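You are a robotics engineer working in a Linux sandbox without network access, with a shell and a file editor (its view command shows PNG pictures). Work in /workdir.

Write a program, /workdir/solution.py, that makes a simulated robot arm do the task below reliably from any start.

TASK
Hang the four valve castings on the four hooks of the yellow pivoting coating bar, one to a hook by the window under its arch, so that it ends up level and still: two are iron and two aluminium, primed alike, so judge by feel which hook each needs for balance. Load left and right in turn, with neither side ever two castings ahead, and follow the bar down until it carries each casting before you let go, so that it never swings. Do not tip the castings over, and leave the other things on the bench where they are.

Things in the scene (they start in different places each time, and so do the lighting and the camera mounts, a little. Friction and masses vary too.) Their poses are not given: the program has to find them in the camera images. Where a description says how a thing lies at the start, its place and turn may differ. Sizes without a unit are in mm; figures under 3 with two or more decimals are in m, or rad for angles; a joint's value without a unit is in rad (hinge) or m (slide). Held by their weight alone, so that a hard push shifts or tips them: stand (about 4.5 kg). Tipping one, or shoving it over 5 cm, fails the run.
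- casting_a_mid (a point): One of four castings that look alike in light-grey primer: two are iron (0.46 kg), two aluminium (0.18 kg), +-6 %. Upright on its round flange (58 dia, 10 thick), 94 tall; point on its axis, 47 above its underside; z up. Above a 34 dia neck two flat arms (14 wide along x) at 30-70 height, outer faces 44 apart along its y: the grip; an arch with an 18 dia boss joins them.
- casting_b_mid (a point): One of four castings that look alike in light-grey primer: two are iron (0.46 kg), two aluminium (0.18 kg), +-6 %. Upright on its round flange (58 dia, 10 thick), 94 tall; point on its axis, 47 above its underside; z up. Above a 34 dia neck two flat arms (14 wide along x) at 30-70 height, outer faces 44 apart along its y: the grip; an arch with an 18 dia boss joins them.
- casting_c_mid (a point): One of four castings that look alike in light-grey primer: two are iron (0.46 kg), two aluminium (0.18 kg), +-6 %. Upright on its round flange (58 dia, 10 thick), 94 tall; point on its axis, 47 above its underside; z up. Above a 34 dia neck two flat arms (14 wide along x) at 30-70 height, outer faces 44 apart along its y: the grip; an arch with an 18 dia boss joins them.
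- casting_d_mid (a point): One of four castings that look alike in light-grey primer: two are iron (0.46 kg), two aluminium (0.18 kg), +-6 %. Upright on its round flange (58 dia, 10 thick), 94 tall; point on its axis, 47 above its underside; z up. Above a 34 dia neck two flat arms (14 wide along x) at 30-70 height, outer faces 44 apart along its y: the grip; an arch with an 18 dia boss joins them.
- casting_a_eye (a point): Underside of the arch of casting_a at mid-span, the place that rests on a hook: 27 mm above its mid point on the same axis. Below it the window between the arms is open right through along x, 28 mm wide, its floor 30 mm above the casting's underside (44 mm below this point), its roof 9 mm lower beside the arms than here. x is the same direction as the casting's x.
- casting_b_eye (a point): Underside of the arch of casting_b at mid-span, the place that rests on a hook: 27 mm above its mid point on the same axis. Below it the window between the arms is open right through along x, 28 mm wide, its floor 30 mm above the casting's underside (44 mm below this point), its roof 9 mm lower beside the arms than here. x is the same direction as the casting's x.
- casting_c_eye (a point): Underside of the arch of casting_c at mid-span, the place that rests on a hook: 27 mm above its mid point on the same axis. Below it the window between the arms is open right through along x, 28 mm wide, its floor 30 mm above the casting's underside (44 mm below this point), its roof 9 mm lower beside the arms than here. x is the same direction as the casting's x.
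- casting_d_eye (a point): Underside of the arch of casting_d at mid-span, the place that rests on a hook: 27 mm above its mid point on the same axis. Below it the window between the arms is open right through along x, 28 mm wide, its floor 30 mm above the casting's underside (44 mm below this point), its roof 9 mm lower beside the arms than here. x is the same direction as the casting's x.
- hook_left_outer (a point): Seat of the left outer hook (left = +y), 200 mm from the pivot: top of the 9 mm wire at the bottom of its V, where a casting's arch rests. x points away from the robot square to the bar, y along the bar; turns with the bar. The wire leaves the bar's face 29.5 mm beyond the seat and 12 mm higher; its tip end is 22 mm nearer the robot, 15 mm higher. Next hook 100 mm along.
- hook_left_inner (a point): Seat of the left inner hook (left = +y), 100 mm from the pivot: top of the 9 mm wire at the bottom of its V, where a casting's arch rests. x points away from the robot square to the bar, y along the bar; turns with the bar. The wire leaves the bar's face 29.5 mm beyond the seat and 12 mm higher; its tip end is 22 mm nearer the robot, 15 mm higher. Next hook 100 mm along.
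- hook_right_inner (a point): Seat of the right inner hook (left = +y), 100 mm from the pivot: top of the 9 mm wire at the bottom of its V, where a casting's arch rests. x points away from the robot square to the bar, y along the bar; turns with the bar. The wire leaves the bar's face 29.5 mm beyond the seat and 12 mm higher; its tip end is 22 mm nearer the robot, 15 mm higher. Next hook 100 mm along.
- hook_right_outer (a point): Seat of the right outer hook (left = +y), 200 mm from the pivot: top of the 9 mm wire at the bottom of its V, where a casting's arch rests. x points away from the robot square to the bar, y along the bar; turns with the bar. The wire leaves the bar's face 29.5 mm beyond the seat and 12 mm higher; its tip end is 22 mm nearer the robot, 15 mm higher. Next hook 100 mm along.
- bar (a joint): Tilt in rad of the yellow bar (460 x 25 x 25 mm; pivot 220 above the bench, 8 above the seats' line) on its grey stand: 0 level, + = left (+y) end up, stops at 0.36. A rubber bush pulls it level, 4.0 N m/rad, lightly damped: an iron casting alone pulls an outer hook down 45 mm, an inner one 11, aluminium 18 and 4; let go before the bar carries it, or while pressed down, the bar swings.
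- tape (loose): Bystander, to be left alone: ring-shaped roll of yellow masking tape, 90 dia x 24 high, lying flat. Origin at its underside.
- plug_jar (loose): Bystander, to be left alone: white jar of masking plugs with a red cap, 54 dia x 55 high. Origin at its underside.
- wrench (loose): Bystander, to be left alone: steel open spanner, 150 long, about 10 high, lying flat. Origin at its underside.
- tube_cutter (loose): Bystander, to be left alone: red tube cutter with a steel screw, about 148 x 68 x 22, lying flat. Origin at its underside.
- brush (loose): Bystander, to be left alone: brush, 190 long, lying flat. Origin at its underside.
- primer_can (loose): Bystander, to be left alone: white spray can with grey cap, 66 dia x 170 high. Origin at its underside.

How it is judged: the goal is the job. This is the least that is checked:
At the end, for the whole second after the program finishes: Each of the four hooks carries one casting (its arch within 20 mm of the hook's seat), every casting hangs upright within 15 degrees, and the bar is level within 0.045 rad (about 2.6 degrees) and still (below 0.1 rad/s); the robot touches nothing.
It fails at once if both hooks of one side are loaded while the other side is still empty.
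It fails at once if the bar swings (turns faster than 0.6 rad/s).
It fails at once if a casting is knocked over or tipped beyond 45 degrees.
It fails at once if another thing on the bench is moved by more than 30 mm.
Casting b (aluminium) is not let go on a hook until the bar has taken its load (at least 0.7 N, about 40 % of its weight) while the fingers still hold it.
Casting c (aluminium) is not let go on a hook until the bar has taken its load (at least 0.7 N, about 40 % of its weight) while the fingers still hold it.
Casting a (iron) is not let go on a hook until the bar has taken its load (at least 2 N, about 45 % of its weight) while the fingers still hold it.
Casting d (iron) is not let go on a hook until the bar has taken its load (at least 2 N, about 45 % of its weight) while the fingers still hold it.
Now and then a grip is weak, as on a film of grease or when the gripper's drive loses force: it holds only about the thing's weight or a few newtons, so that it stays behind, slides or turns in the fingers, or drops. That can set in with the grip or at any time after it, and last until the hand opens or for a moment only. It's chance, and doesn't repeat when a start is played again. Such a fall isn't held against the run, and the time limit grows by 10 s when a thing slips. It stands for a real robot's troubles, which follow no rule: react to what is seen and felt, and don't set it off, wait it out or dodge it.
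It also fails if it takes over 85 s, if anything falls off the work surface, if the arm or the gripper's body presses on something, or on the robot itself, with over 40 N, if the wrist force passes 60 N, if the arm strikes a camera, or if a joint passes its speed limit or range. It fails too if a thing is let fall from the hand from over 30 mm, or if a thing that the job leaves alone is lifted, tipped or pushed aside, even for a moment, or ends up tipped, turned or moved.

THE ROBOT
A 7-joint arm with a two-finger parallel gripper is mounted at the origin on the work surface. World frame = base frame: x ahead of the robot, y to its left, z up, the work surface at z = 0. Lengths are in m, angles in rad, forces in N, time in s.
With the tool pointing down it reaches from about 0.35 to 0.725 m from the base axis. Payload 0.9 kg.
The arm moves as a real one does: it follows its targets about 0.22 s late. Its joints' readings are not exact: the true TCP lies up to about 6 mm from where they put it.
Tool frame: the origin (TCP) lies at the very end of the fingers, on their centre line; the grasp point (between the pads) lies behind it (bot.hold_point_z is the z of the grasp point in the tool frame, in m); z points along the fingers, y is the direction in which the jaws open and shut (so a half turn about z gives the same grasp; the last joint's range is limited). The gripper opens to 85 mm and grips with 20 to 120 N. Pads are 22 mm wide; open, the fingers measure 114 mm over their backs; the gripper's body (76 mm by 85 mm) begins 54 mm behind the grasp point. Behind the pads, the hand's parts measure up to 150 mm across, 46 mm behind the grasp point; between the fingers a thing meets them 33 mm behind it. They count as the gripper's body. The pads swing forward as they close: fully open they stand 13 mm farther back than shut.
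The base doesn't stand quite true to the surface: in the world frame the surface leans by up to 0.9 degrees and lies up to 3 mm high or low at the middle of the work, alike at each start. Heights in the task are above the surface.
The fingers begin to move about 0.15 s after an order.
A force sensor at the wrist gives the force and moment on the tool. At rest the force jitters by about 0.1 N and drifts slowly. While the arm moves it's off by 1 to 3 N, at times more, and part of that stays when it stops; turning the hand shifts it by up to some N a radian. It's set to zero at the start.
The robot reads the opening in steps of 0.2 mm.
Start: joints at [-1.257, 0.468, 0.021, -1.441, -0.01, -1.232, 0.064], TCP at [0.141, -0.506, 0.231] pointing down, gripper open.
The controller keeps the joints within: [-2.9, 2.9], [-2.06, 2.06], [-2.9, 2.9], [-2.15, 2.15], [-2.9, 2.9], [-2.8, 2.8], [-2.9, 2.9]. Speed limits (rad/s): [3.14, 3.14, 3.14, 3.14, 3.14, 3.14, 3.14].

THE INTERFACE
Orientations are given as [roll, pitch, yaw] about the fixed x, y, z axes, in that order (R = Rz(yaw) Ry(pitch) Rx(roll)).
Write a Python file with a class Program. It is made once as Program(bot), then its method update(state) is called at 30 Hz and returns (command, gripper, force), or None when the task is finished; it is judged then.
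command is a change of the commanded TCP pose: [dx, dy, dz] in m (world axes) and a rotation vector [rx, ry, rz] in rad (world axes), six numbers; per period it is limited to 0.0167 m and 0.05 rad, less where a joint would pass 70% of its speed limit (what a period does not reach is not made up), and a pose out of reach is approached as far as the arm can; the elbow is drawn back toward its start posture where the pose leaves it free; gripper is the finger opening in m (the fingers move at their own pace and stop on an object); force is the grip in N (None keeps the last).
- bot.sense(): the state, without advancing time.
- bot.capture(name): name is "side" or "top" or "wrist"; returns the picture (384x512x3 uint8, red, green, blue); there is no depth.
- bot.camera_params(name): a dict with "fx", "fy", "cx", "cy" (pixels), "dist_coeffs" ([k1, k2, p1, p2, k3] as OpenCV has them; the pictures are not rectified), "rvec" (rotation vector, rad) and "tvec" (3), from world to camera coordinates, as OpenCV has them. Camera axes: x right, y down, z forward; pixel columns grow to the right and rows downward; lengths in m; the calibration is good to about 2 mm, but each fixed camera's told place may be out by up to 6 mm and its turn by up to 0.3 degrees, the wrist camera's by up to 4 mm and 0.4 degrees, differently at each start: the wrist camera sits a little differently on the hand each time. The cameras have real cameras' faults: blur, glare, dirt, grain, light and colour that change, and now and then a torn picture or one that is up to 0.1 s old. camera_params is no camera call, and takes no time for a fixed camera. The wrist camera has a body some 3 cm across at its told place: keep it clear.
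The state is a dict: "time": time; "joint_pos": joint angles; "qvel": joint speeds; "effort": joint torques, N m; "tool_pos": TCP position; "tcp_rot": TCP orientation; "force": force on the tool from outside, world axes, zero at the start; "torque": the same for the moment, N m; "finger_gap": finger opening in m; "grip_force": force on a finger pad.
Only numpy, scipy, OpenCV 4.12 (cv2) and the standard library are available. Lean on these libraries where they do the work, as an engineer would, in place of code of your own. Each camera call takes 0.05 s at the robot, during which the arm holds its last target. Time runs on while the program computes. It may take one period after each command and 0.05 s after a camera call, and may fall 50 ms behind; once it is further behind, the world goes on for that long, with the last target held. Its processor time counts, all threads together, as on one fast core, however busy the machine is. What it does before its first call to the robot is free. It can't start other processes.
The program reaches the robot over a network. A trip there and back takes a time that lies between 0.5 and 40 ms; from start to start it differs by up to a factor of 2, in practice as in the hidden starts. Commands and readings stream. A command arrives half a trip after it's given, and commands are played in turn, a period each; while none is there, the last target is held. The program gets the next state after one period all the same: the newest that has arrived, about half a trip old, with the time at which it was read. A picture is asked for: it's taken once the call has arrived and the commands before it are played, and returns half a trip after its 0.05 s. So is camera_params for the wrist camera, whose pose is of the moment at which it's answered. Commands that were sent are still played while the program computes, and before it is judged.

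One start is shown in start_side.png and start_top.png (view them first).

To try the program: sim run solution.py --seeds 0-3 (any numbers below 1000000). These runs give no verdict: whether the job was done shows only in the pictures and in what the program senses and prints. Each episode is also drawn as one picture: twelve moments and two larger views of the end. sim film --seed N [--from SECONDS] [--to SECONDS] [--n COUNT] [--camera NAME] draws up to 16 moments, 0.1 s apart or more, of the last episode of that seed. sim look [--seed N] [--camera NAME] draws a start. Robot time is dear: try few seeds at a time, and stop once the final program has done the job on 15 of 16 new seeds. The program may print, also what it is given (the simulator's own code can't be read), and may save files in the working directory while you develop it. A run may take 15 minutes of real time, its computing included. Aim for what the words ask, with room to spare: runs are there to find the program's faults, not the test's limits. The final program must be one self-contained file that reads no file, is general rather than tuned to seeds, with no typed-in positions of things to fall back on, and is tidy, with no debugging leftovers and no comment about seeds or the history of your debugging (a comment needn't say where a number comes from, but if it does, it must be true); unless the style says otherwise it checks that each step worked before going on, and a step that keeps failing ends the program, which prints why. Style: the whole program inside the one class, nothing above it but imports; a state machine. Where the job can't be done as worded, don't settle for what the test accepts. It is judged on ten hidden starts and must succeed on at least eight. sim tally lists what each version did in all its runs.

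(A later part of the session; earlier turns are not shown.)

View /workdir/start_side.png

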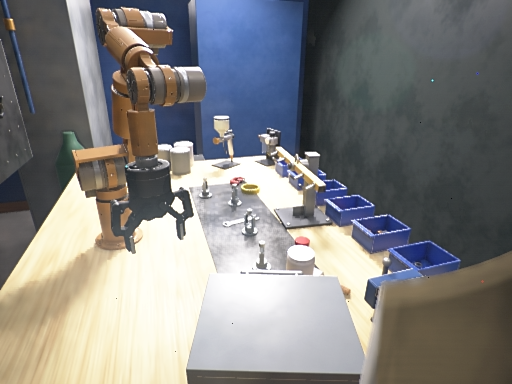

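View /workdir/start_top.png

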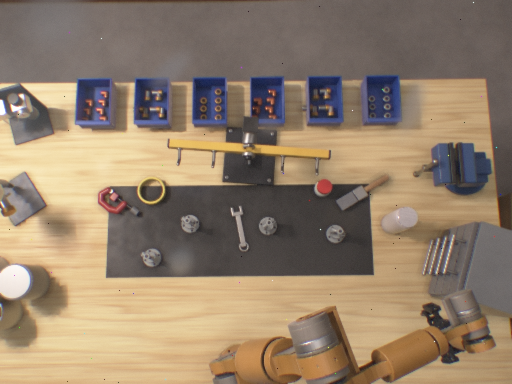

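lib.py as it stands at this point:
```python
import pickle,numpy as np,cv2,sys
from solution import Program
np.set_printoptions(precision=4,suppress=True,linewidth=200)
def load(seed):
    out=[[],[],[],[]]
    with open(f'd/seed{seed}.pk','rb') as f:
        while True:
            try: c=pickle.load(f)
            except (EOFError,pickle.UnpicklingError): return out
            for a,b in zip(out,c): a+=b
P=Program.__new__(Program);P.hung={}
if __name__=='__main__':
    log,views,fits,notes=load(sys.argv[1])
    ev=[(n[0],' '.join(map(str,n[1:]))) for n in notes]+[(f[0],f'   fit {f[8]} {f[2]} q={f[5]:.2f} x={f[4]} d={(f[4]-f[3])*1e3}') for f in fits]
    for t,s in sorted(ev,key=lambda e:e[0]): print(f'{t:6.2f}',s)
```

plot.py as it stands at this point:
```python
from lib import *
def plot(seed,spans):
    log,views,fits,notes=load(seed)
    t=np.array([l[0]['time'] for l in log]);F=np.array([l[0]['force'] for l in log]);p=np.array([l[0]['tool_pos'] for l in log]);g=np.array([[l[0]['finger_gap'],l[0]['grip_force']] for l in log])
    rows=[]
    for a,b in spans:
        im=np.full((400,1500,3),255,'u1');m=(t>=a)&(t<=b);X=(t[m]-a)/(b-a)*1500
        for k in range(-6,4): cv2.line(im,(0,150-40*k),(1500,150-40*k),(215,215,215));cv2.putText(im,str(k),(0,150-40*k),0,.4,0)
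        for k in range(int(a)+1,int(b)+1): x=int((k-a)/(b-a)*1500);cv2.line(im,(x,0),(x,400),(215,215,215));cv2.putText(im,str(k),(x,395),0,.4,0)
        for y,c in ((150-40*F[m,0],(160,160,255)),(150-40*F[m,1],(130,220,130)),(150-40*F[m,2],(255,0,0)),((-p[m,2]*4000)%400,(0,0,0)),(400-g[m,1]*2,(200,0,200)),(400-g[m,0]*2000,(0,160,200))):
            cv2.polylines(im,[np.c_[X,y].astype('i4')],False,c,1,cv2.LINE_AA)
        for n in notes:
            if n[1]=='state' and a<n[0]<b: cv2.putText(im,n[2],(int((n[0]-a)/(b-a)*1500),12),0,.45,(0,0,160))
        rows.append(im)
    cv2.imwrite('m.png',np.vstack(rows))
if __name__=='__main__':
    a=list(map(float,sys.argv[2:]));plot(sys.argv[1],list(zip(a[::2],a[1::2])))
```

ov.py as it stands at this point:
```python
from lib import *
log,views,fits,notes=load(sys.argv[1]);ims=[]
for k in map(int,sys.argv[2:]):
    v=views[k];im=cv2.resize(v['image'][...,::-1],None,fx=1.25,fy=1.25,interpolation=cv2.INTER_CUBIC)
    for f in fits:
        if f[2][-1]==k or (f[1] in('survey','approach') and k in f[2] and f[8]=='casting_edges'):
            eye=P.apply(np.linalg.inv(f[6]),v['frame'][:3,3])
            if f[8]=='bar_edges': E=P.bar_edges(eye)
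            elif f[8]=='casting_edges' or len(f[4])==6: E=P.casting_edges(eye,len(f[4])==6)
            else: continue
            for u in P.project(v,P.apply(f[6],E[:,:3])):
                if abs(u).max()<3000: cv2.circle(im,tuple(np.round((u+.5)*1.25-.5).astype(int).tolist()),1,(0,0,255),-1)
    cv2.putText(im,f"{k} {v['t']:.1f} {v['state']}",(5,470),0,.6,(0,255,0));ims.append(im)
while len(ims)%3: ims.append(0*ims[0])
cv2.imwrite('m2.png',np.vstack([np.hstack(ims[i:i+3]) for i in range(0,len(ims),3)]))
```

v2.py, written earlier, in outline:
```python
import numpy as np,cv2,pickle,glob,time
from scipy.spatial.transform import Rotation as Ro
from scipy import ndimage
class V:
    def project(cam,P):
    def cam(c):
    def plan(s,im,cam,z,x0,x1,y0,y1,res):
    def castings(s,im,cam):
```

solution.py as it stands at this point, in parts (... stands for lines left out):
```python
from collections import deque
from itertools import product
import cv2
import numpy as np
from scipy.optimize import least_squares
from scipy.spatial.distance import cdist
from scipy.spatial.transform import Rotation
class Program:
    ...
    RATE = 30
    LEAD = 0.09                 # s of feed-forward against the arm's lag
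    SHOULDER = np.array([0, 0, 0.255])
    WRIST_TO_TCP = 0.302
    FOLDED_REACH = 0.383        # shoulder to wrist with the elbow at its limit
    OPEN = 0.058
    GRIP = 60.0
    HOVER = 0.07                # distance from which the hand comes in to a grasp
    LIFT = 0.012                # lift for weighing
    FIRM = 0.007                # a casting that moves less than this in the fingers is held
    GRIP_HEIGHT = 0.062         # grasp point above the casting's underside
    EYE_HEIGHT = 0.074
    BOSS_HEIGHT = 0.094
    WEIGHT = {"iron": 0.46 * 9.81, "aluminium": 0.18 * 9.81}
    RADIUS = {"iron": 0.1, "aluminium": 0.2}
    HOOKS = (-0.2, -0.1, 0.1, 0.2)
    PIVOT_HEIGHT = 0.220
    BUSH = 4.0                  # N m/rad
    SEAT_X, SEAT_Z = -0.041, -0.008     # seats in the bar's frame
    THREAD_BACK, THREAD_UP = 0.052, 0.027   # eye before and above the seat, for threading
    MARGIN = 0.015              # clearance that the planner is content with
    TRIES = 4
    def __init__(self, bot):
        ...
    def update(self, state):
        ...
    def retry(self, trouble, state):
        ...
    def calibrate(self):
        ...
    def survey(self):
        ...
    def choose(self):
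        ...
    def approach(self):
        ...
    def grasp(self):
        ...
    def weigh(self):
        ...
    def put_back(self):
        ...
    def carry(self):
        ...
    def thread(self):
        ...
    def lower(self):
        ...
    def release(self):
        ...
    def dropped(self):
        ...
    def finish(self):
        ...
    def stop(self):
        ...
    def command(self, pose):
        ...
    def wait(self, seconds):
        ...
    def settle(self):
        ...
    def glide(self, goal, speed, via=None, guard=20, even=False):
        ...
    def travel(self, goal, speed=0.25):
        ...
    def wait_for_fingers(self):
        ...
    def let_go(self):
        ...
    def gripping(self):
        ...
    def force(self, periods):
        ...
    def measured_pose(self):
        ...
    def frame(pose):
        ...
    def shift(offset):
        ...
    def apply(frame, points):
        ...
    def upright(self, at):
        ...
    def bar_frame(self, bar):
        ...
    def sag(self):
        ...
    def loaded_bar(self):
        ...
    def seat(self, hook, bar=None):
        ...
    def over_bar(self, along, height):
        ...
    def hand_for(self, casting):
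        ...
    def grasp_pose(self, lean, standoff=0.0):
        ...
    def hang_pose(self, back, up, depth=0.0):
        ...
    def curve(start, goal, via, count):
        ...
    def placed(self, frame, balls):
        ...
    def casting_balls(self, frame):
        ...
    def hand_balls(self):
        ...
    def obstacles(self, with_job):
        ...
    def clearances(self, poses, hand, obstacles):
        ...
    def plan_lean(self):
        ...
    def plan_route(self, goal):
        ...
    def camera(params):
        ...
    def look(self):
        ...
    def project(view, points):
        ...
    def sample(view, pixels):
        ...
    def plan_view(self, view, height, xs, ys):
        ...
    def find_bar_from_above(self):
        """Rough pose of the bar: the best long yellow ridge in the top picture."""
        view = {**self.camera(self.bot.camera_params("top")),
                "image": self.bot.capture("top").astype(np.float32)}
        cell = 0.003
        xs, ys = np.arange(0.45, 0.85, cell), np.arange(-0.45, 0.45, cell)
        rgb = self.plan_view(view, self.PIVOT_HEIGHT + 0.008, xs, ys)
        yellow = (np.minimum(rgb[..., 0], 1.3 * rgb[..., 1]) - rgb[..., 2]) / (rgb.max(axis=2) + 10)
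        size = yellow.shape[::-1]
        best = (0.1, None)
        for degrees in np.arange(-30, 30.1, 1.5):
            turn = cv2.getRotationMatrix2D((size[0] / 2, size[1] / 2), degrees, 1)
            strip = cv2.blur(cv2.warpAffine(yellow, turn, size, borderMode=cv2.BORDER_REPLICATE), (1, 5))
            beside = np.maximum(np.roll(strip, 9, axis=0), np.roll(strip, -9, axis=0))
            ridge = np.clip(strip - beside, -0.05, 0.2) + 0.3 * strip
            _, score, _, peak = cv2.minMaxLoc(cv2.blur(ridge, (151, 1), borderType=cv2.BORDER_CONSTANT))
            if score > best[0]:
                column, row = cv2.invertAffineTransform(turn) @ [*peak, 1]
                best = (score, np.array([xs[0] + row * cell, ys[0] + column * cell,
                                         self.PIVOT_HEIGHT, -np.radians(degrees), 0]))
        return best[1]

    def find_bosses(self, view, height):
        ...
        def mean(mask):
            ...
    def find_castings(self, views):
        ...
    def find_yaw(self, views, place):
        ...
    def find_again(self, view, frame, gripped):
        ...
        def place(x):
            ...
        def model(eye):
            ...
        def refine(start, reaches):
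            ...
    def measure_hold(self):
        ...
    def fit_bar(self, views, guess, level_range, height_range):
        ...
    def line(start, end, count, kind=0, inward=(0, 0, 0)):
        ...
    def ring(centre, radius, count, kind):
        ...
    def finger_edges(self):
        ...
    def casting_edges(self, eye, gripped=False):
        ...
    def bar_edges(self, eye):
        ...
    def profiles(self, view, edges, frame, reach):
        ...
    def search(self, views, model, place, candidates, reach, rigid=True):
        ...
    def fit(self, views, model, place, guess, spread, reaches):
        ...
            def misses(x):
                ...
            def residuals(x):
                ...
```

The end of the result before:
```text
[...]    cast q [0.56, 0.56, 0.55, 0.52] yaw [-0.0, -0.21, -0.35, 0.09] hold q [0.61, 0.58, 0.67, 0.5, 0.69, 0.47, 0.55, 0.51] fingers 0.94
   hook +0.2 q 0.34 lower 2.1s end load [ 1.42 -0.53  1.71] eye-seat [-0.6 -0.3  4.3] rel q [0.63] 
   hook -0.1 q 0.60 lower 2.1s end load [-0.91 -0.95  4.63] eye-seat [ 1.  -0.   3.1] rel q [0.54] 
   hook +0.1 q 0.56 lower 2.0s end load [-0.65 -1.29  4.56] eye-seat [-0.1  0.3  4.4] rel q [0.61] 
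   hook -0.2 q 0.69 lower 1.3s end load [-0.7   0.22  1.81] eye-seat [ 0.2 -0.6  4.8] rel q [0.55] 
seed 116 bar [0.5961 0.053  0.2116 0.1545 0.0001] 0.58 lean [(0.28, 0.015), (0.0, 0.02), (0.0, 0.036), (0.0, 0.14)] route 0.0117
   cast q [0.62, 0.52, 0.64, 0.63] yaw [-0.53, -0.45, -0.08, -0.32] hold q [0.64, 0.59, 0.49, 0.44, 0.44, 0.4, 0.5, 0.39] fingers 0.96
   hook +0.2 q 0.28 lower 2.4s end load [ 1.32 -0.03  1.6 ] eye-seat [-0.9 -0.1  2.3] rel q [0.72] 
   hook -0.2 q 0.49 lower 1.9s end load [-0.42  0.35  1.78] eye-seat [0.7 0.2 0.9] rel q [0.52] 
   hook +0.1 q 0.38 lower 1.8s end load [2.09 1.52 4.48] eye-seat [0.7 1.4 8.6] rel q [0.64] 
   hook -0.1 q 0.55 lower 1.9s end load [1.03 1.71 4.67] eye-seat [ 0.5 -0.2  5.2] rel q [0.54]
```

```bash
cd /workdir; python3 lib.py 11 | sed -n '/approach/,$p' | cut -c1-200 | head -120 | grep -v "fit <lambda> \[[0-9]*\] q=0.[012]. x=\[ *0.[345]" ; python3 - <<'E'
from plot import *
ims=[]
for s,sp in ((11,(9.5,15.5)),(5,(39,45)),(7,(9.5,15.5)),(120,(40,46)),(0,(42,50))):
    plot(s,[sp]);ims.append(cv2.imread('m.png'))
cv2.imwrite('m.png',np.vstack(ims))
E
python3 ov.py 11 5 6 7 8 9 11 13 23 25
```

View /workdir/m.png

View /workdir/m2.png

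```text
  6.64 state approach None
  6.71 lean [0.24   0.0157] [ 0.4295 -0.1679 -0.0012 -0.6122]
  6.71 route 0.0309 21
  6.71    fit bar_edges [2, 3] q=0.42 x=[ 0.5713 -0.0819  0.2117 -0.0423 -0.0001] d=[ 0.0417  0.0697 -2.2568 -3.9467 -0.0992]
  6.71    fit <lambda> [4] q=0.68 x=[ 0.4214  0.137  -0.0068] d=[-1.0832 -0.5987  0.4523]
  6.71    fit casting_edges [3, 4] q=0.64 x=[ 0.4207  0.1367 -0.0069 -0.0471] d=[-0.688  -0.3217 -0.0557 40.1927]
  6.71    fit casting_edges [4] q=0.61 x=[ 0.4208  0.1368 -0.0065 -0.0464] d=[0.0576 0.1182 0.375  0.6676]
  6.71    fit <lambda> [3] q=0.62 x=[ 0.4281 -0.1714 -0.0071] d=[-0.3862 -0.5966  0.1591]
  6.71    fit casting_edges [1, 2, 3] q=0.55 x=[ 0.4295 -0.1679 -0.0012 -0.6122] d=[  1.4299   3.5198   5.8915 -88.618 ]
  6.71    fit casting_edges [3] q=0.59 x=[ 0.4292 -0.1684 -0.0012 -0.6196] d=[-0.3347 -0.5088  0.0351 -7.4318]
  6.71    fit <lambda> [1] q=0.74 x=[ 0.3648 -0.2375 -0.0076] d=[-0.7175  0.2253 -0.3916]
  6.71    fit casting_edges [1, 2] q=0.58 x=[ 0.3657 -0.2381 -0.003   0.0011] d=[ 0.929  -0.5664  4.6686  1.0952]
  6.71    fit casting_edges [1] q=0.66 x=[ 0.3655 -0.2375 -0.0041 -0.0023] d=[-0.2487  0.5494 -1.1186 -3.3527]
  6.71    fit <lambda> [4] q=0.58 x=[ 0.3234  0.3439 -0.0065] d=[-1.5759 -2.2597  0.7568]
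  6.71    fit casting_edges [4] q=0.67 x=[ 0.3231  0.3437 -0.0061  0.2881] d=[-0.2754 -0.15    0.4258 26.2818]
  6.71    fit casting_edges [4] q=0.69 x=[ 0.3231  0.3437 -0.006   0.2886] d=[-0.0219  0.0189  0.0894  0.525 ]
  9.43 state grasp None
  9.50    fit casting_edges [5] q=0.55 x=[ 0.4283 -0.1662 -0.0019 -0.6259] d=[ -1.2284   1.6299  -0.7084 -13.6751]
 10.87 state weigh None
 12.03 state carry -0.2
 12.10 route 0.0164 0
 12.10    fit model [6] q=0.49 x=[ 0.0005  0.0005 -0.0032 -0.0064  0.0033 -0.0128] d=[  0.4978   0.4592  -3.2448  -6.3953   3.3477 -12.8077]
 13.97 state dropped -0.2
 14.50 route 0.0282 0
 14.50 state survey -0.2
 15.67 route 0.107 17
 16.90 route 0.0876 13
 18.26 route 0.1053 3
 19.76 state approach -0.2
 19.82 lean [0.    0.013] [ 0.4221 -0.1769 -0.0127 -0.5862]
 19.82 route 0.0301 21
 19.82    fit bar_edges [8, 9] q=0.42 x=[ 0.5716 -0.0803  0.2075 -0.0379 -0.0002] d=[ 0.414  -0.4517  0.4249  0.3784 -0.0938]
 19.82    fit <lambda> [10] q=0.60 x=[ 0.4204  0.1347 -0.0109] d=[-0.6101 -0.1925  0.5666]
 19.82    fit casting_edges [9, 10] q=0.66 x=[ 0.4203  0.1366 -0.0071 -0.0335] d=[ -0.0887   1.8834   3.7969 -33.4821]
 19.82    fit casting_edges [10] q=0.61 x=[ 0.4204  0.1367 -0.0067 -0.0364] d=[ 0.0961  0.1216  0.4166 -2.8841]
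 19.82    fit <lambda> [9] q=0.47 x=[ 0.4225 -0.1764 -0.0117] d=[ 0.0027 -0.2378 -0.1529]
 19.82    fit casting_edges [7, 8, 9] q=0.26 x=[ 0.4221 -0.1769 -0.0127 -0.5862] d=[ -0.4303  -0.4751  -1.0667 -62.6289]
 19.82    fit casting_edges [9] q=0.53 x=[ 0.422  -0.1769 -0.0127 -0.5887] d=[-0.103   0.0018 -0.0221 -2.4901]
 19.82    fit <lambda> [7] q=0.70 x=[ 0.3636 -0.2373 -0.0102] d=[-0.4126 -0.109   1.2626]
 19.82    fit casting_edges [7, 8] q=0.65 x=[ 0.3649 -0.2382 -0.0053  0.0102] d=[ 1.2958 -0.8731  4.8865 10.1812]
 19.82    fit casting_edges [7] q=0.72 x=[ 0.3647 -0.2379 -0.0059  0.0072] d=[-0.1729  0.3399 -0.5049 -2.9602]
 19.82    fit <lambda> [10] q=0.50 x=[ 0.3213  0.3448 -0.011 ] d=[-0.683  -1.5844  0.4674]
 19.82    fit casting_edges [10] q=0.61 x=[ 0.3215  0.3441 -0.0101  0.3031] d=[ 0.1919 -0.6924  0.9629 41.2733]
 19.82    fit casting_edges [10] q=0.63 x=[ 0.3216  0.344  -0.0098  0.3037] d=[ 0.1231 -0.0723  0.2944  0.6483]
 22.57 state survey -0.2
 22.63    fit casting_edges [11] q=0.09 x=[ 0.4205 -0.1772 -0.0128 -0.5856] d=[-1.5361 -0.2874 -0.0395  0.5937]
 22.69 route 0.0298 0
 22.69    fit casting_edges [12] q=0.07 x=[ 0.421  -0.1776 -0.0128 -0.5848] d=[-1.0278 -0.7175 -0.0588  1.3991]
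 24.12 route 0.0991 0
 25.35 route 0.1032 13
 26.72 route 0.1231 0
 28.55 state approach -0.2
 28.62 lean [0.     0.0133] [ 0.4223 -0.1763 -0.0109 -0.6018]
 28.62 route 0.0301 21
 28.62    fit bar_edges [14, 15] q=0.40 x=[ 0.5714 -0.0807  0.2085 -0.0402 -0.0003] d=[ 0.6476 -0.4191 -2.9855  1.7071 -0.1068]
 28.62    fit <lambda> [16] q=0.59 x=[ 0.4203  0.134  -0.0105] d=[-0.7398  0.3473  0.0291]
 28.62    fit casting_edges [15, 16] q=0.66 x=[ 0.4205  0.1359 -0.0063 -0.0271] d=[  0.1958   1.9452   4.1744 -27.1492]
 28.62    fit casting_edges [16] q=0.62 x=[ 0.4204  0.1357 -0.0065 -0.0308] d=[-0.0088 -0.1914 -0.262  -3.6237]
 28.62    fit <lambda> [13] q=0.62 x=[ 0.3639 -0.237  -0.0094] d=[-0.0687 -0.4762  1.0476]
 28.62    fit casting_edges [13, 14] q=0.71 x=[ 0.3652 -0.2382 -0.0043  0.015 ] d=[ 1.2846 -1.2445  5.0938 15.0224]
 28.62    fit casting_edges [13] q=0.70 x=[ 0.3653 -0.2381 -0.0043  0.017 ] d=[0.0747 0.1331 0.0109 1.932 ]
 28.62    fit <lambda> [15] q=0.55 x=[ 0.4231 -0.1757 -0.0107] d=[ 0.5607  0.1504 -0.2334]
 28.62    fit casting_edges [13, 14, 15] q=0.30 x=[ 0.4223 -0.1763 -0.0109 -0.6018] d=[-0.7921 -0.5162 -0.1885  9.1017]
 28.62    fit casting_edges [15] q=0.60 x=[ 0.4222 -0.1762 -0.0108 -0.6054] d=[-0.0274  0.0305  0.1223 -3.6545]
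 28.62    fit <lambda> [16] q=0.48 x=[ 0.322   0.344  -0.0095] d=[-0.0354 -1.1173  1.0317]
 28.62    fit casting_edges [16] q=0.64 x=[ 0.3221  0.3438 -0.0088  0.3063] d=[ 0.1636 -0.2554  0.6404 44.5274]
 28.62    fit casting_edges [16] q=0.60 x=[ 0.3222  0.3438 -0.0086  0.3053] d=[ 0.0523  0.0204  0.1961 -0.9951]
 31.52 state survey -0.2
 31.58    fit casting_edges [17] q=0.08 x=[ 0.4218 -0.179  -0.0109 -0.5911] d=[-0.515  -2.7569 -0.0005 10.6148]
 31.64 route 0.0303 0
 31.64    fit casting_edges [18] q=0.09 x=[ 0.422  -0.179  -0.0109 -0.5967] d=[-0.2265 -2.7007  0.027   5.066 ]
 33.13 route 0.0878 21
 34.39 route 0.072 13
 35.75 route 0.0862 3
 37.28 state approach -0.2
 37.34 lean [0.     0.0151] [ 0.4258 -0.1692 -0.0062 -0.6474]
 37.34 route 0.0296 21
 37.34    fit bar_edges [20, 21] q=0.41 x=[ 0.5715 -0.0804  0.2094 -0.0392 -0.0004] d=[-0.0618  0.2926 -0.4126 -3.0247 -0.0756]
 37.34    fit <lambda> [22] q=0.68 x=[ 0.4204  0.1362 -0.0092] d=[-0.6321  0.0338  0.4036]
 37.34    fit casting_edges [21, 22] q=0.62 x=[ 0.4202  0.1366 -0.0068 -0.0175] d=[ -0.123    0.4938   2.3888 -17.4773]
 37.34    fit casting_edges [22] q=0.61 x=[ 0.4202  0.1366 -0.0066 -0.018 ] d=[-0.0352 -0.0432  0.1485 -0.5588]
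 37.34    fit <lambda> [19] q=0.52 x=[ 0.4264 -0.1676 -0.0094] d=[-0.6311  0.4243  0.137 ]
 37.34    fit casting_edges [19, 20, 21] q=0.55 x=[ 0.4258 -0.1692 -0.0062 -0.6474] d=[-0.534  -1.6229  3.1792 50.6925]
 37.34    fit casting_edges [19] q=0.62 x=[ 0.4257 -0.1688 -0.006  -0.6369] d=[-0.1567  0.3389  0.2543 10.5472]
 37.34    fit <lambda> [20] q=0.75 x=[ 0.3627 -0.239  -0.0082] d=[0.2221 0.2376 1.3901]
 37.34    fit casting_edges [19, 20] q=0.68 x=[ 0.3646 -0.2383 -0.0049  0.0129] d=[ 1.9062  0.6872  3.2665 12.9254]
 37.34    fit casting_edges [20] q=0.75 x=[ 0.3643 -0.2386 -0.005   0.012 ] d=[-0.2838 -0.26   -0.0441 -0.9736]
 37.34    fit <lambda> [22] q=0.59 x=[ 0.322  0.344 -0.009] d=[-1.4762 -2.0994  0.5478]
 37.34    fit casting_edges [22] q=0.63 x=[ 0.3219  0.3438 -0.0083  0.2891] d=[-0.0942 -0.2535  0.7176 27.2927]
 37.34    fit casting_edges [22] q=0.67 x=[ 0.322   0.3437 -0.0081  0.2885] d=[ 0.0933 -0.0862  0.2234 -0.635 ]
 40.06 state grasp -0.2
 40.12    fit casting_edges [23] q=0.55 x=[ 0.4245 -0.1686 -0.0061 -0.6288] d=[-1.3147  0.5745  0.1969 18.6222]
 41.48 state weigh -0.2
 42.48 state carry -0.1
 42.55 route 0.0189 0
 42.55    fit model [24] q=0.58 x=[ 0.0003 -0.0001  0.0008 -0.0114  0.0023 -0.0084] d=[  0.3298  -0.0969   0.7622 -11.3811   2.3052  -8.4402]
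 44.45 state thread -0.1
 44.52    fit model [25] q=0.46 x=[ 0.0002  0.      0.0004 -0.0011  0.0021  0.0082] d=[ 0.2131  0.0128  0.3788 -1.0998  2.093   8.1947]
 44.52    fit bar_edges [25] q=0.31 x=[ 0.5718 -0.0801  0.2091 -0.0415 -0.0005] d=[-0.024   0.3065  0.0455  7.1544 -0.0952]
 46.48 state lower -0.1
 54.84 route 0.0203 0
 54.84 state carry -0.1
 55.88 state thread -0.1
 55.94    fit model [26] q=0.47 x=[ 0.0003 -0.      0.0004 -0.0012  0.0009  0.0068] d=[ 0.2728 -0.0469  0.4028 -1.2481  0.8697  6.8128]
 55.94    fit bar_edges [26] q=0.51 x=[ 0.5717 -0.0797  0.211  -0.0396 -0.0004] d=[-0.2021  0.4772  0.0306  4.6627 -0.0439]
 58.17 state lower -0.1
 66.47 route 0.02 0
 66.47 state carry -0.1
 67.50 state thread -0.1
 67.57    fit model [27] q=0.44 x=[-0.0001  0.     -0.0001 -0.0002 -0.0003  0.0054] d=[-0.1188  0.0345 -0.1429 -0.1808 -0.2766  5.3534]
```

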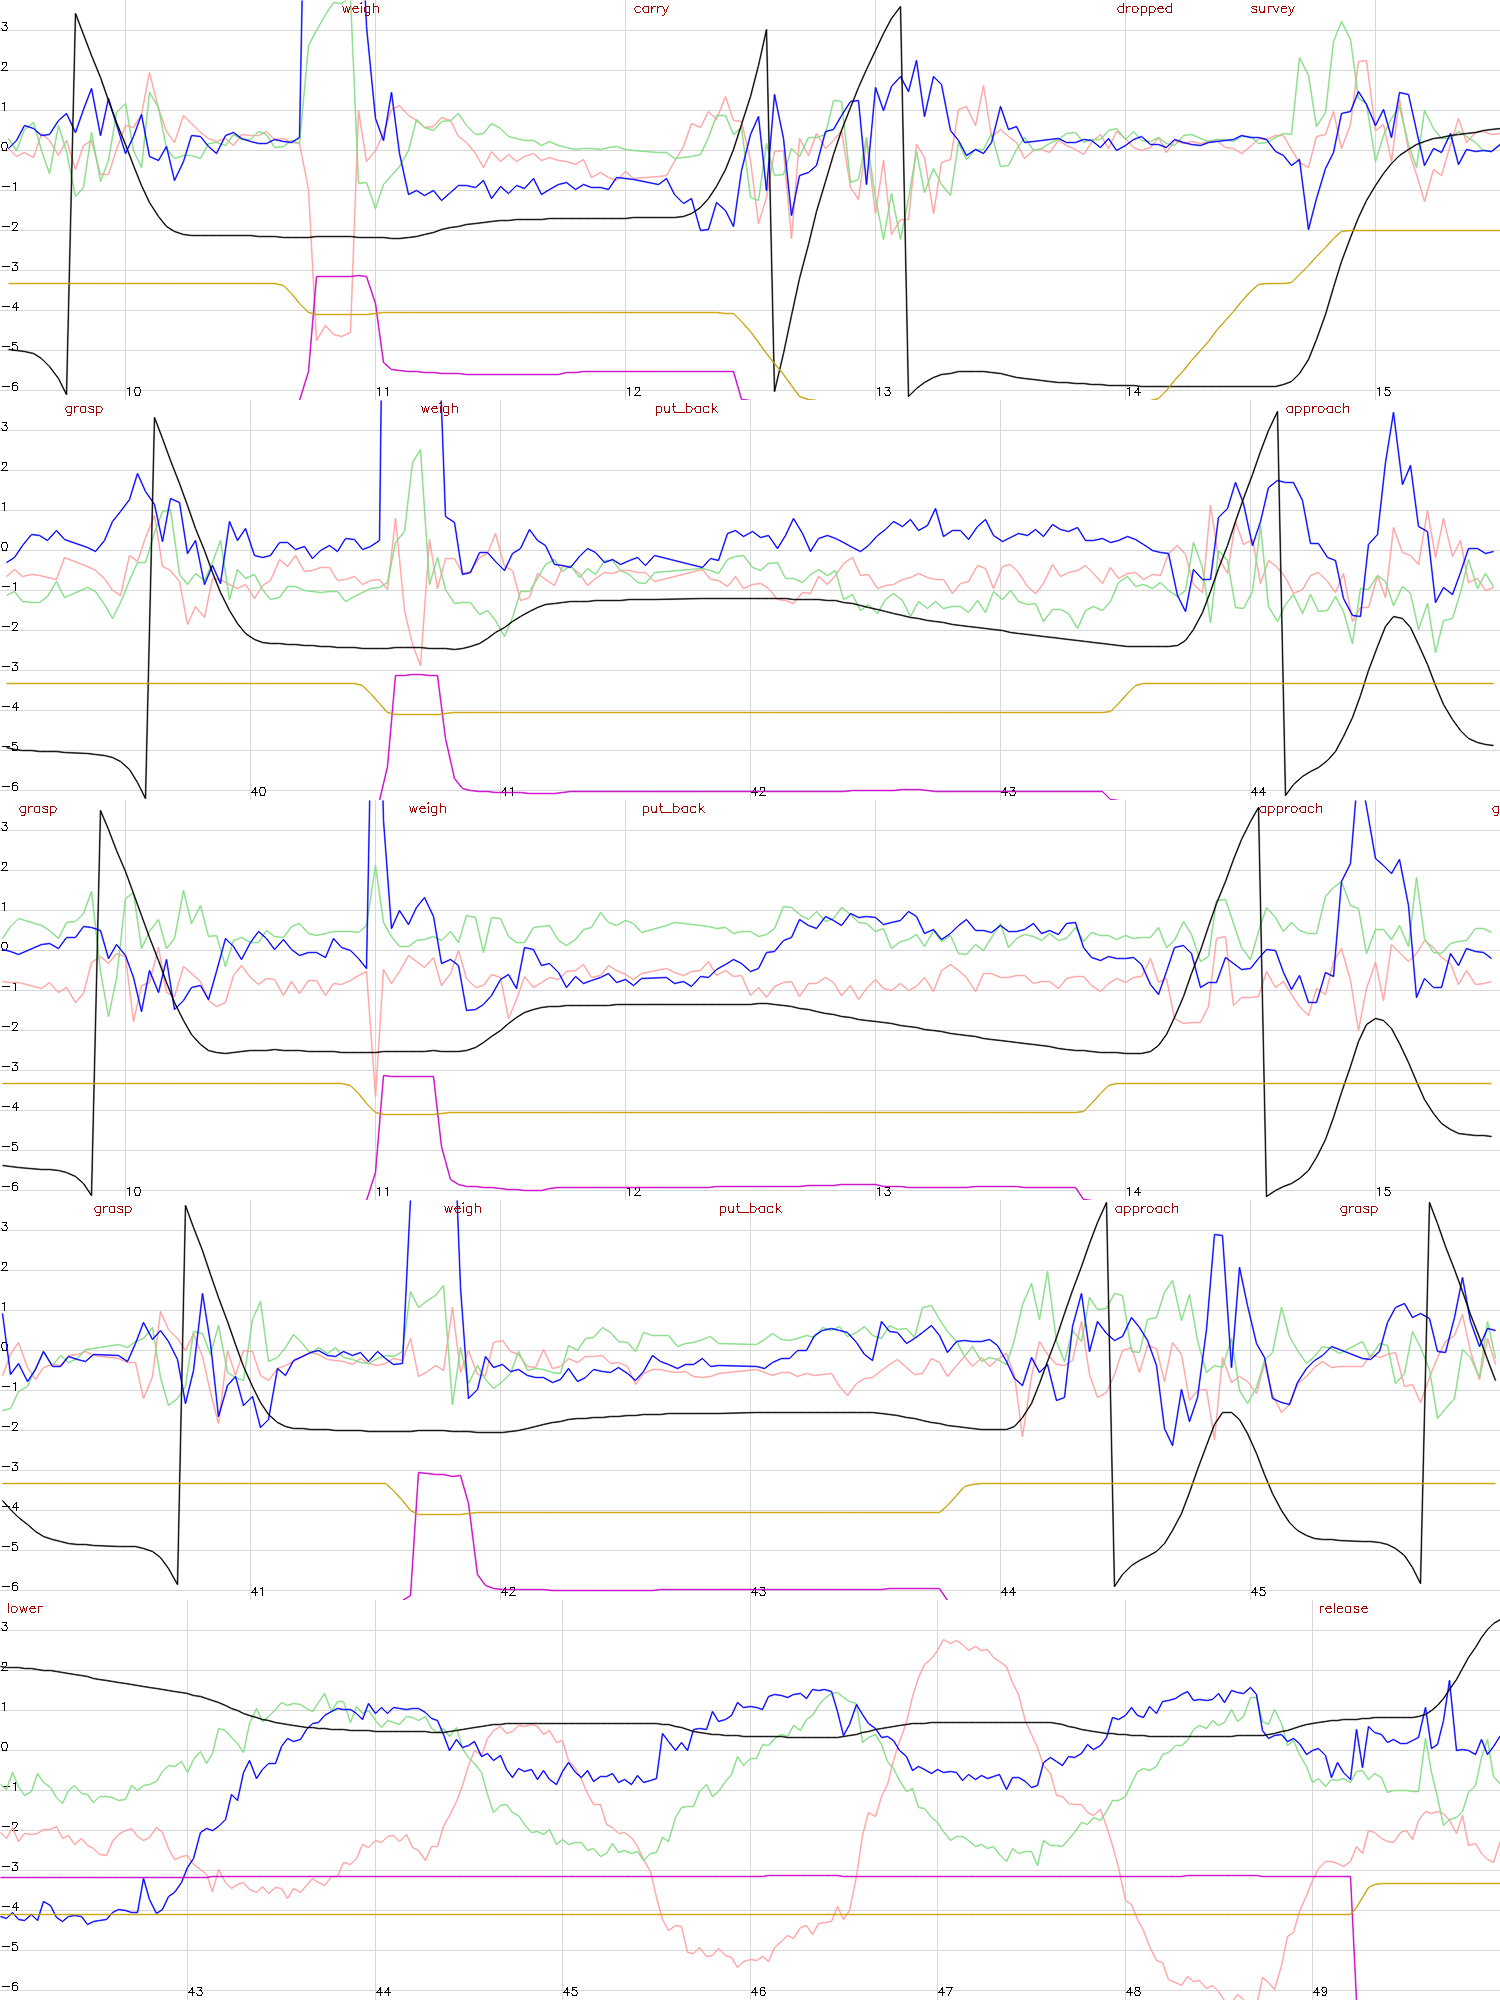

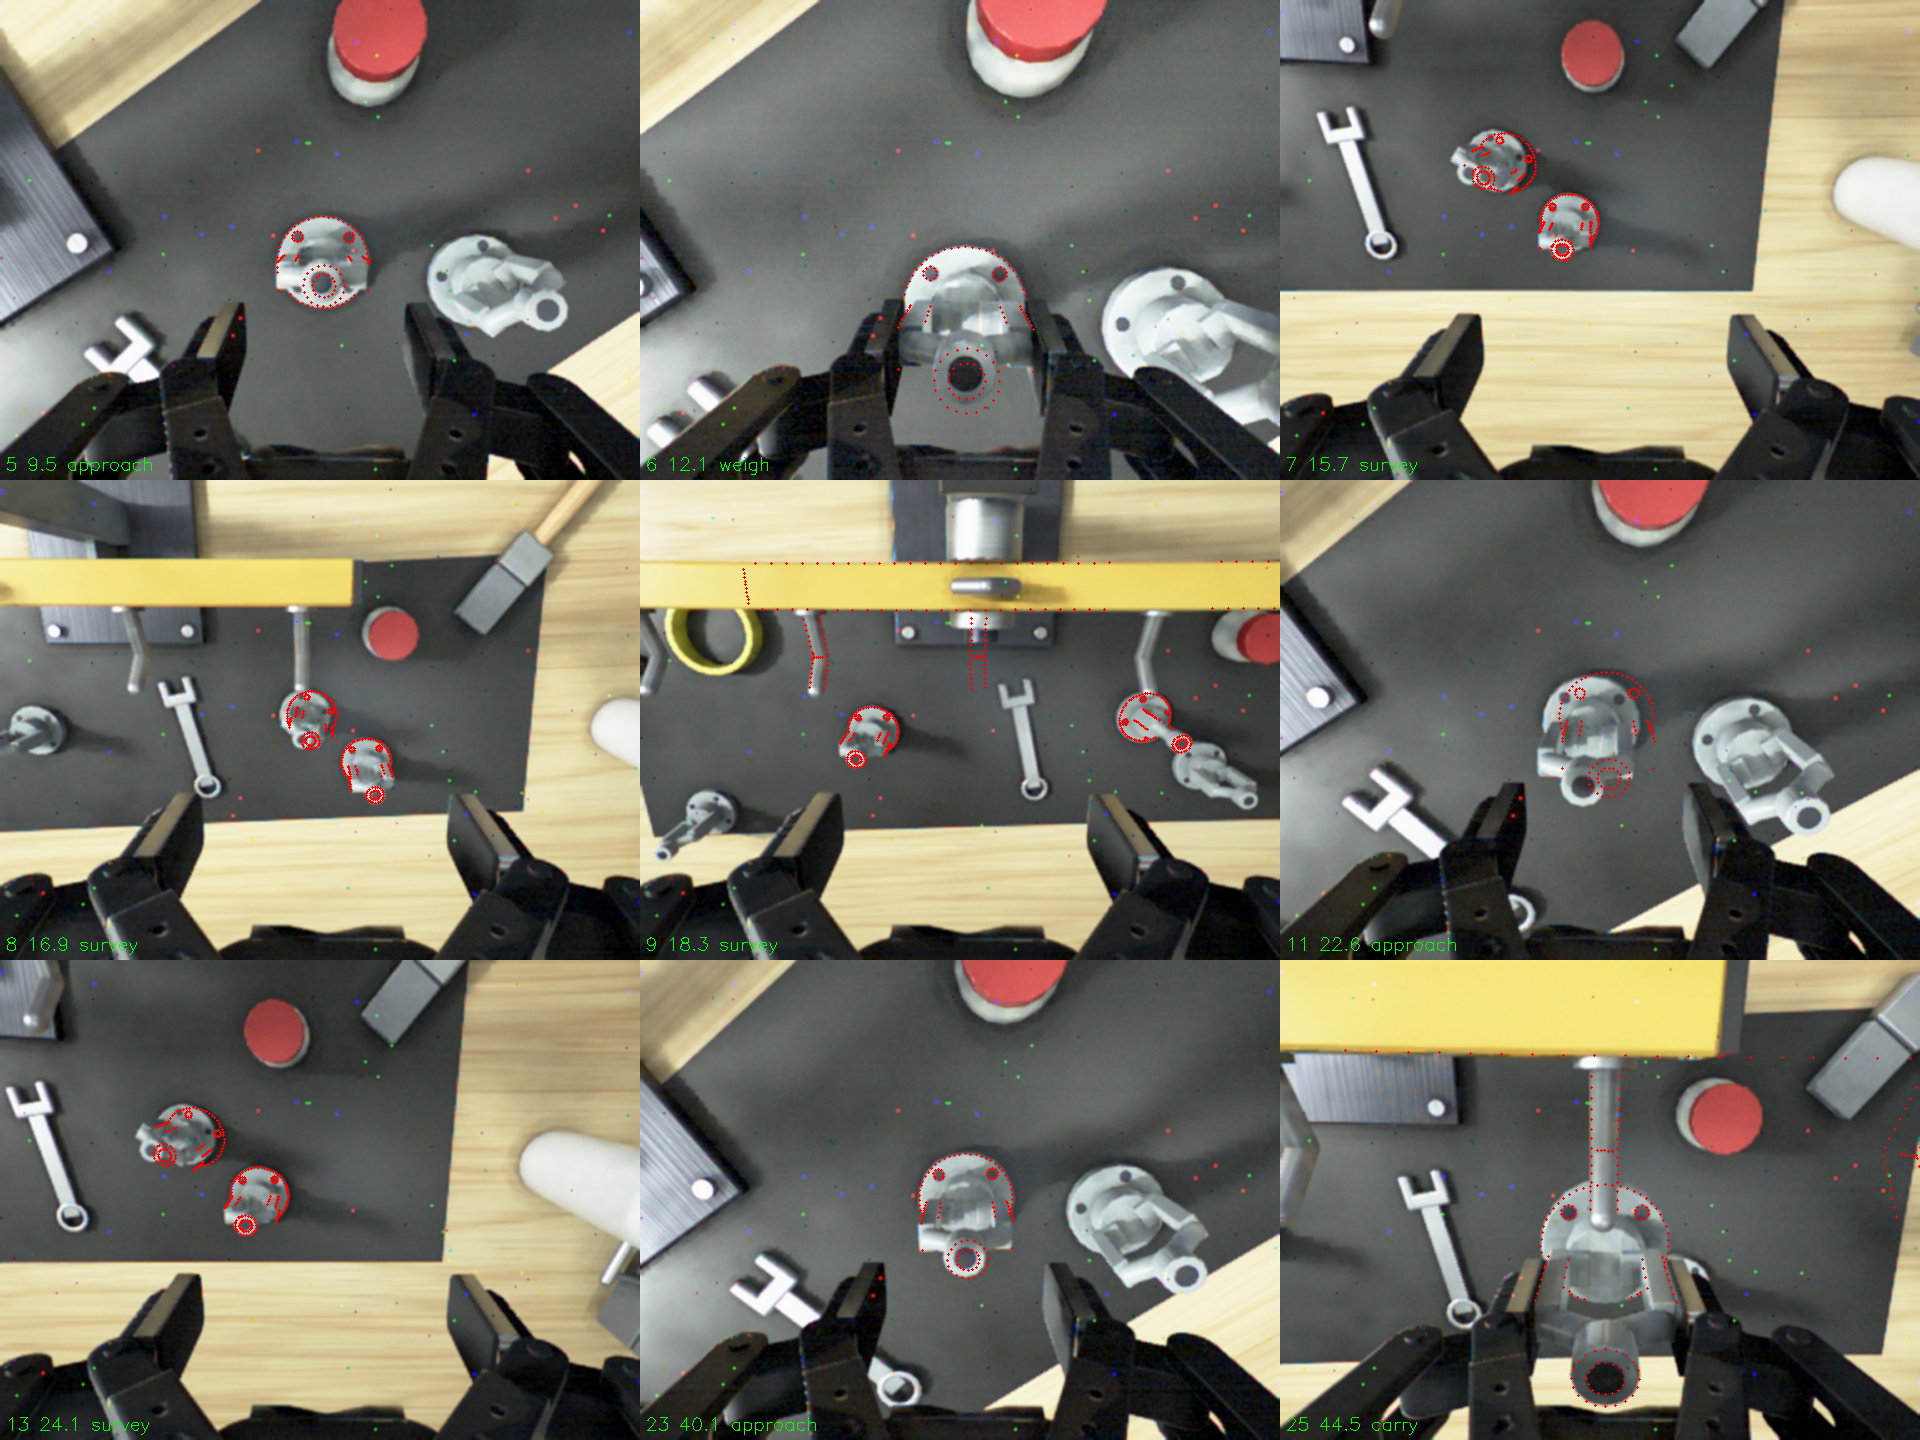

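```bash
cd /workdir; python3 - <<'E'
s=open('solution.py').read()
s=s.replace('''            _, score, _, peak = cv2.minMaxLoc(cv2.blur(ridge, (151, 1), borderType=cv2.BORDER_CONSTANT))
''','''            behind = np.roll(cv2.warpAffine(dark, turn, size, borderMode=cv2.BORDER_REPLICATE), -10, axis=0)
            stand = cv2.blur(behind, (41, 7)) - cv2.blur(behind, (111, 7))
            _, score, _, peak = cv2.minMaxLoc(cv2.blur(ridge, (151, 1), borderType=cv2.BORDER_CONSTANT) + 0.1 * stand)
''').replace('''        size = yellow.shape[::-1]
''','''        dark = -np.log(rgb[..., 0] + 30)
        size = yellow.shape[::-1]
''').replace("the best long yellow ridge in the top picture.","a long yellow ridge with the dark stand behind its middle.")
open('solution.py','w').write(s)
E
cat > t.py <<'E'
from lib import *
import glob,time
data=[pickle.load(open(f,'rb'))['top'] for f in sorted(glob.glob('d/start*'))]
c0=dict(data[0][1]);c0['rvec']=np.mean([d[1]['rvec'] for d in data],0);c0['tvec']=np.mean([d[1]['tvec'] for d in data],0)
data+=[(cv2.imread(f)[...,::-1].copy(),c0) for f in sorted(glob.glob('tops/*'))]
from v2 import V
class B:
    def capture(s,n): return s.im
    def camera_params(s,n): return s.c
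P.bot=B();ims=[];rng=np.random.default_rng(0)
for k,(im,c) in enumerate(data):
    P.bot.im,P.bot.c=im,c;b=P.find_bar_from_above();o=V().bar(im,V.cam(c));out=[]
    for gain in (1.3,1.6):
        P.bot.im=np.clip(im*gain+rng.normal(0,4,im.shape),0,255).astype('u1');b2=P.find_bar_from_above();out.append(None if b2 is None else int(1e3*np.abs(b2-b)[:2].max()))
    if np.abs(b[:2]-o[1]).max()>.006 or any(x is None or x>9 for x in out): print(k,b,o[1],out)
for seed in (11,5,7,120,0,6):
    log,views,fits,notes=load(seed)
    for f in fits:
        if f[1] in('weigh','carry') and f[7]==3 and len(f[4])==6:
            v=views[f[2][0]];v['image']=v['image'].astype('f4');S=P.shift([0,0,.062])
            fr=f[6]@np.linalg.inv(S@P.frame(f[4])@np.linalg.inv(S));place=lambda x:fr@S@P.frame(x)@np.linalg.inv(S);model=lambda e:P.casting_edges(e,True)
            slides=[np.array([0,f[4][1],-d,0,t,0]) for d in np.arange(-.004,.025,.002) for t in np.arange(-.24,.25,.04)]
            t0=time.time();x,q=P.fit([v],model,place,P.search([v],model,place,slides,3),[0.003, 0.002, 0.003, 0.01, 0.03, 0.03],(5,2))
            print(seed,f[1],round(f[0],1),f[4][[0,2,4]]*1e3,round(f[5],2),x[[0,2,4]]*1e3,round(q,2),round(time.time()-t0,2))
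E
python3 t.py
```

```text
11 [ 0.5677  0.0164  0.22   -0.0524  0.    ] [0.5706 0.0178] [3, None]
15 [ 0.609 -0.039  0.22  -0.     0.   ] [ 0.6097 -0.0397] [9, 10]
17 [ 0.663  0.03   0.22  -0.     0.   ] [0.6633 0.0329] [3, 12]
22 [ 0.6182 -0.0069  0.22    0.0262  0.    ] [ 0.6181 -0.0066] [3, 11]
24 [ 0.5876  0.0742  0.22   -0.0785  0.    ] [0.5899 0.0819] [0, 3]
28 [0.6082 0.05   0.22   0.1833 0.    ] [0.6067 0.0522] [7, 300]
30 [ 0.6305 -0.047   0.22   -0.0524  0.    ] [ 0.6307 -0.0378] [6, 9]
55 [ 0.6207 -0.0273  0.22    0.1047  0.    ] [ 0.6223 -0.0148] [0, 2]
11 weigh 12.1 [ 0.4978 -3.2448  3.3477] 0.49 [ 0.5201 -7.9649  8.7239] 0.6 0.13
11 weigh 42.5 [0.3298 0.7622 2.3052] 0.58 [0.4592 1.1198 4.7596] 0.59 0.1
11 carry 44.5 [0.2131 0.3788 2.093 ] 0.46 [ -0.2471   1.9646 -19.7761] 0.38 0.07
11 carry 55.9 [0.2728 0.4028 0.8697] 0.47 [ -0.576    2.1316 -26.4598] 0.41 0.07
11 carry 67.6 [-0.1188 -0.1429 -0.2766] 0.44 [  0.0304   1.6733 -11.6717] 0.38 0.08
11 carry 79.2 [0.0548 0.0715 0.6043] 0.46 [ -0.5739   2.0416 -27.413 ] 0.37 0.07
5 weigh 10.9 [ 1.6394 -1.4987 14.0441] 0.81 [ 1.658  -0.6835 14.8254] 0.72 0.06
5 carry 12.3 [ 0.0543 -0.113  -0.2411] 0.74 [ 0.0483 -0.3788 -0.7017] 0.71 0.06
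5 weigh 22.9 [-1.1421 -1.6313  9.7788] 0.62 [-1.3505 -1.8716  8.8787] 0.59 0.07
5 carry 24.8 [0.4093 0.8367 5.9706] 0.45 [ 0.5196  1.1663 10.1997] 0.46 0.07
5 weigh 34.7 [-0.2877 -0.6578  8.3594] 0.45 [-0.4734 -0.8778  6.1956] 0.47 0.07
5 weigh 41.7 [ -0.1064  -0.405  -52.9067] 0.28 [  0.2428 -12.0807  10.9808] 0.52 0.07
5 weigh 47.8 [ 0.0982  1.0839 10.5733] 0.5 [ 0.1171  0.86   12.8346] 0.51 0.08
5 carry 50.5 [ 1.4228  2.3617 18.9382] 0.45 [ 1.0054  1.7905 18.2015] 0.45 0.08
5 weigh 58.9 [0.0399 0.2248 7.3512] 0.44 [0.4291 0.6867 7.206 ] 0.41 0.07
5 carry 61.3 [0.3779 0.7122 8.5591] 0.41 [0.3464 0.7257 8.2445] 0.44 0.07
7 weigh 12.1 [ 1.4027 -7.3331 32.7207] 0.59 [ -0.0013 -13.5225   7.4832] 0.55 0.06
7 weigh 17.9 [ 1.4306  0.4526 18.5149] 0.62 [ 0.9323 -1.5115 10.4308] 0.6 0.06
7 carry 19.9 [-0.1336 -0.3111 -1.8672] 0.48 [0.0512 0.4901 3.1051] 0.44 0.06
7 weigh 29.2 [ 2.2258 -0.7572 16.5515] 0.55 [ 1.3491 -2.7511  3.1447] 0.59 0.07
7 carry 30.8 [-0.2059 -0.3439  0.5036] 0.48 [-0.2684 -0.6054 -2.0805] 0.48 0.07
7 weigh 40.3 [ 0.4294 -1.0122 13.8539] 0.58 [ 0.3902 -1.0781 13.4885] 0.58 0.06
7 weigh 47.5 [ 0.3655  0.94   13.4641] 0.6 [ 0.288   0.846  12.0523] 0.58 0.07
7 carry 49.4 [-0.1484 -0.2403 -0.0601] 0.52 [-0.2381 -0.3288 -1.0516] 0.52 0.07
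7 weigh 59.4 [ 0.9474 -0.6406 11.39  ] 0.57 [ 0.9282 -0.6259 11.482 ] 0.6 0.06
7 carry 61.1 [ 0.0293 -0.0319  2.4637] 0.47 [ -1.1276   2.4571 -36.9232] 0.4 0.07
120 weigh 12.1 [ 0.414  -2.464  14.1361] 0.75 [ 0.4603 -2.4097 14.4956] 0.72 0.07
120 carry 13.7 [ 0.0067 -0.6559 -0.1406] 0.64 [-0.0597 -1.9271 -0.0895] 0.66 0.06
120 weigh 24.3 [ 1.1634  1.9599 15.2754] 0.49 [ 1.0641  1.8942 14.6849] 0.47 0.07
120 carry 26.2 [-0.5031 -0.5265  4.3676] 0.37 [-0.0665  0.3449 12.9577] 0.39 0.08
120 weigh 35.5 [0.6027 0.2207 2.8482] 0.4 [ 0.2088 -0.4269 -0.6901] 0.42 0.07
120 weigh 42.9 [ -1.6998  -1.2136 -49.9013] 0.38 [-0.3423 -6.8822 10.6964] 0.57 0.07
120 weigh 48.1 [ 0.634  -1.7904  8.6983] 0.42 [ 0.5068 -2.4499  9.6714] 0.47 0.07
120 carry 50.0 [-1.3042 -1.7341 -5.4857] 0.41 [-1.3854 -1.8295 -5.6375] 0.41 0.07
120 weigh 59.9 [0.0608 0.5858 3.0722] 0.47 [0.0326 0.5375 3.0064] 0.45 0.06
120 carry 61.8 [-0.7953 -1.0724 -1.3444] 0.5 [-0.8457 -1.1402 -1.3451] 0.51 0.07
0 weigh 12.7 [ 0.3963  1.8775 23.7555] 0.54 [ 0.4165  2.0416 23.9769] 0.51 0.06
0 carry 14.4 [0.1129 0.5502 5.2095] 0.4 [-1.153  -1.8848 -8.7791] 0.43 0.07
0 weigh 24.6 [ 2.437   1.1585 17.7281] 0.46 [ 2.115   0.6724 16.66  ] 0.44 0.07
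0 carry 26.4 [-1.4137 -1.95   -5.8636] 0.51 [ -1.7895   1.385  -40.8497] 0.44 0.07
0 weigh 38.2 [-0.101  -0.3518 15.042 ] 0.49 [-0.2782 -0.5987 14.3828] 0.48 0.06
0 carry 40.1 [-0.6446 -0.7381 -1.8227] 0.52 [ -1.8709   1.6536 -40.2988] 0.46 0.07
0 weigh 55.4 [ 0.833  -0.4849 10.8928] 0.54 [ 0.793  -0.5827 10.3538] 0.56 0.07
0 carry 57.6 [-0.4799 -0.9134  0.0044] 0.49 [-0.6092 -1.1377 -0.6791] 0.5 0.06
6 weigh 11.4 [ 1.1233 -1.262  10.6397] 0.64 [ 0.9348 -1.4884  9.2435] 0.61 0.07
6 carry 13.0 [-0.4072 -0.7739  0.5305] 0.53 [-0.5019 -0.7653  0.0605] 0.54 0.07
6 weigh 22.3 [-0.2595 -1.4017  9.2672] 0.53 [-0.1733 -1.4334  9.6986] 0.54 0.07
6 carry 24.3 [ 0.3185 -0.1089  3.404 ] 0.47 [ 0.1394 -0.3313  3.4938] 0.53 0.07
6 weigh 34.0 [ 1.4722 -1.2833  9.2646] 0.64 [ 0.6181 -2.9282 -1.2894] 0.53 0.06
6 weigh 41.3 [ 0.4141  0.4795 12.548 ] 0.49 [0.1995 0.6382 6.8913] 0.5 0.07
6 carry 44.1 [-0.2932 -0.5075 -1.4744] 0.52 [-0.5944 -0.9337 -2.6929] 0.53 0.06
6 weigh 55.5 [ 0.8703 -0.9666 13.9012] 0.59 [ 0.5279 -1.4849 11.6569] 0.63 0.07
6 carry 57.9 [-0.164  -0.2851 -1.5524] 0.52 [-0.3963 -0.7096 -1.1585] 0.5 0.07
```

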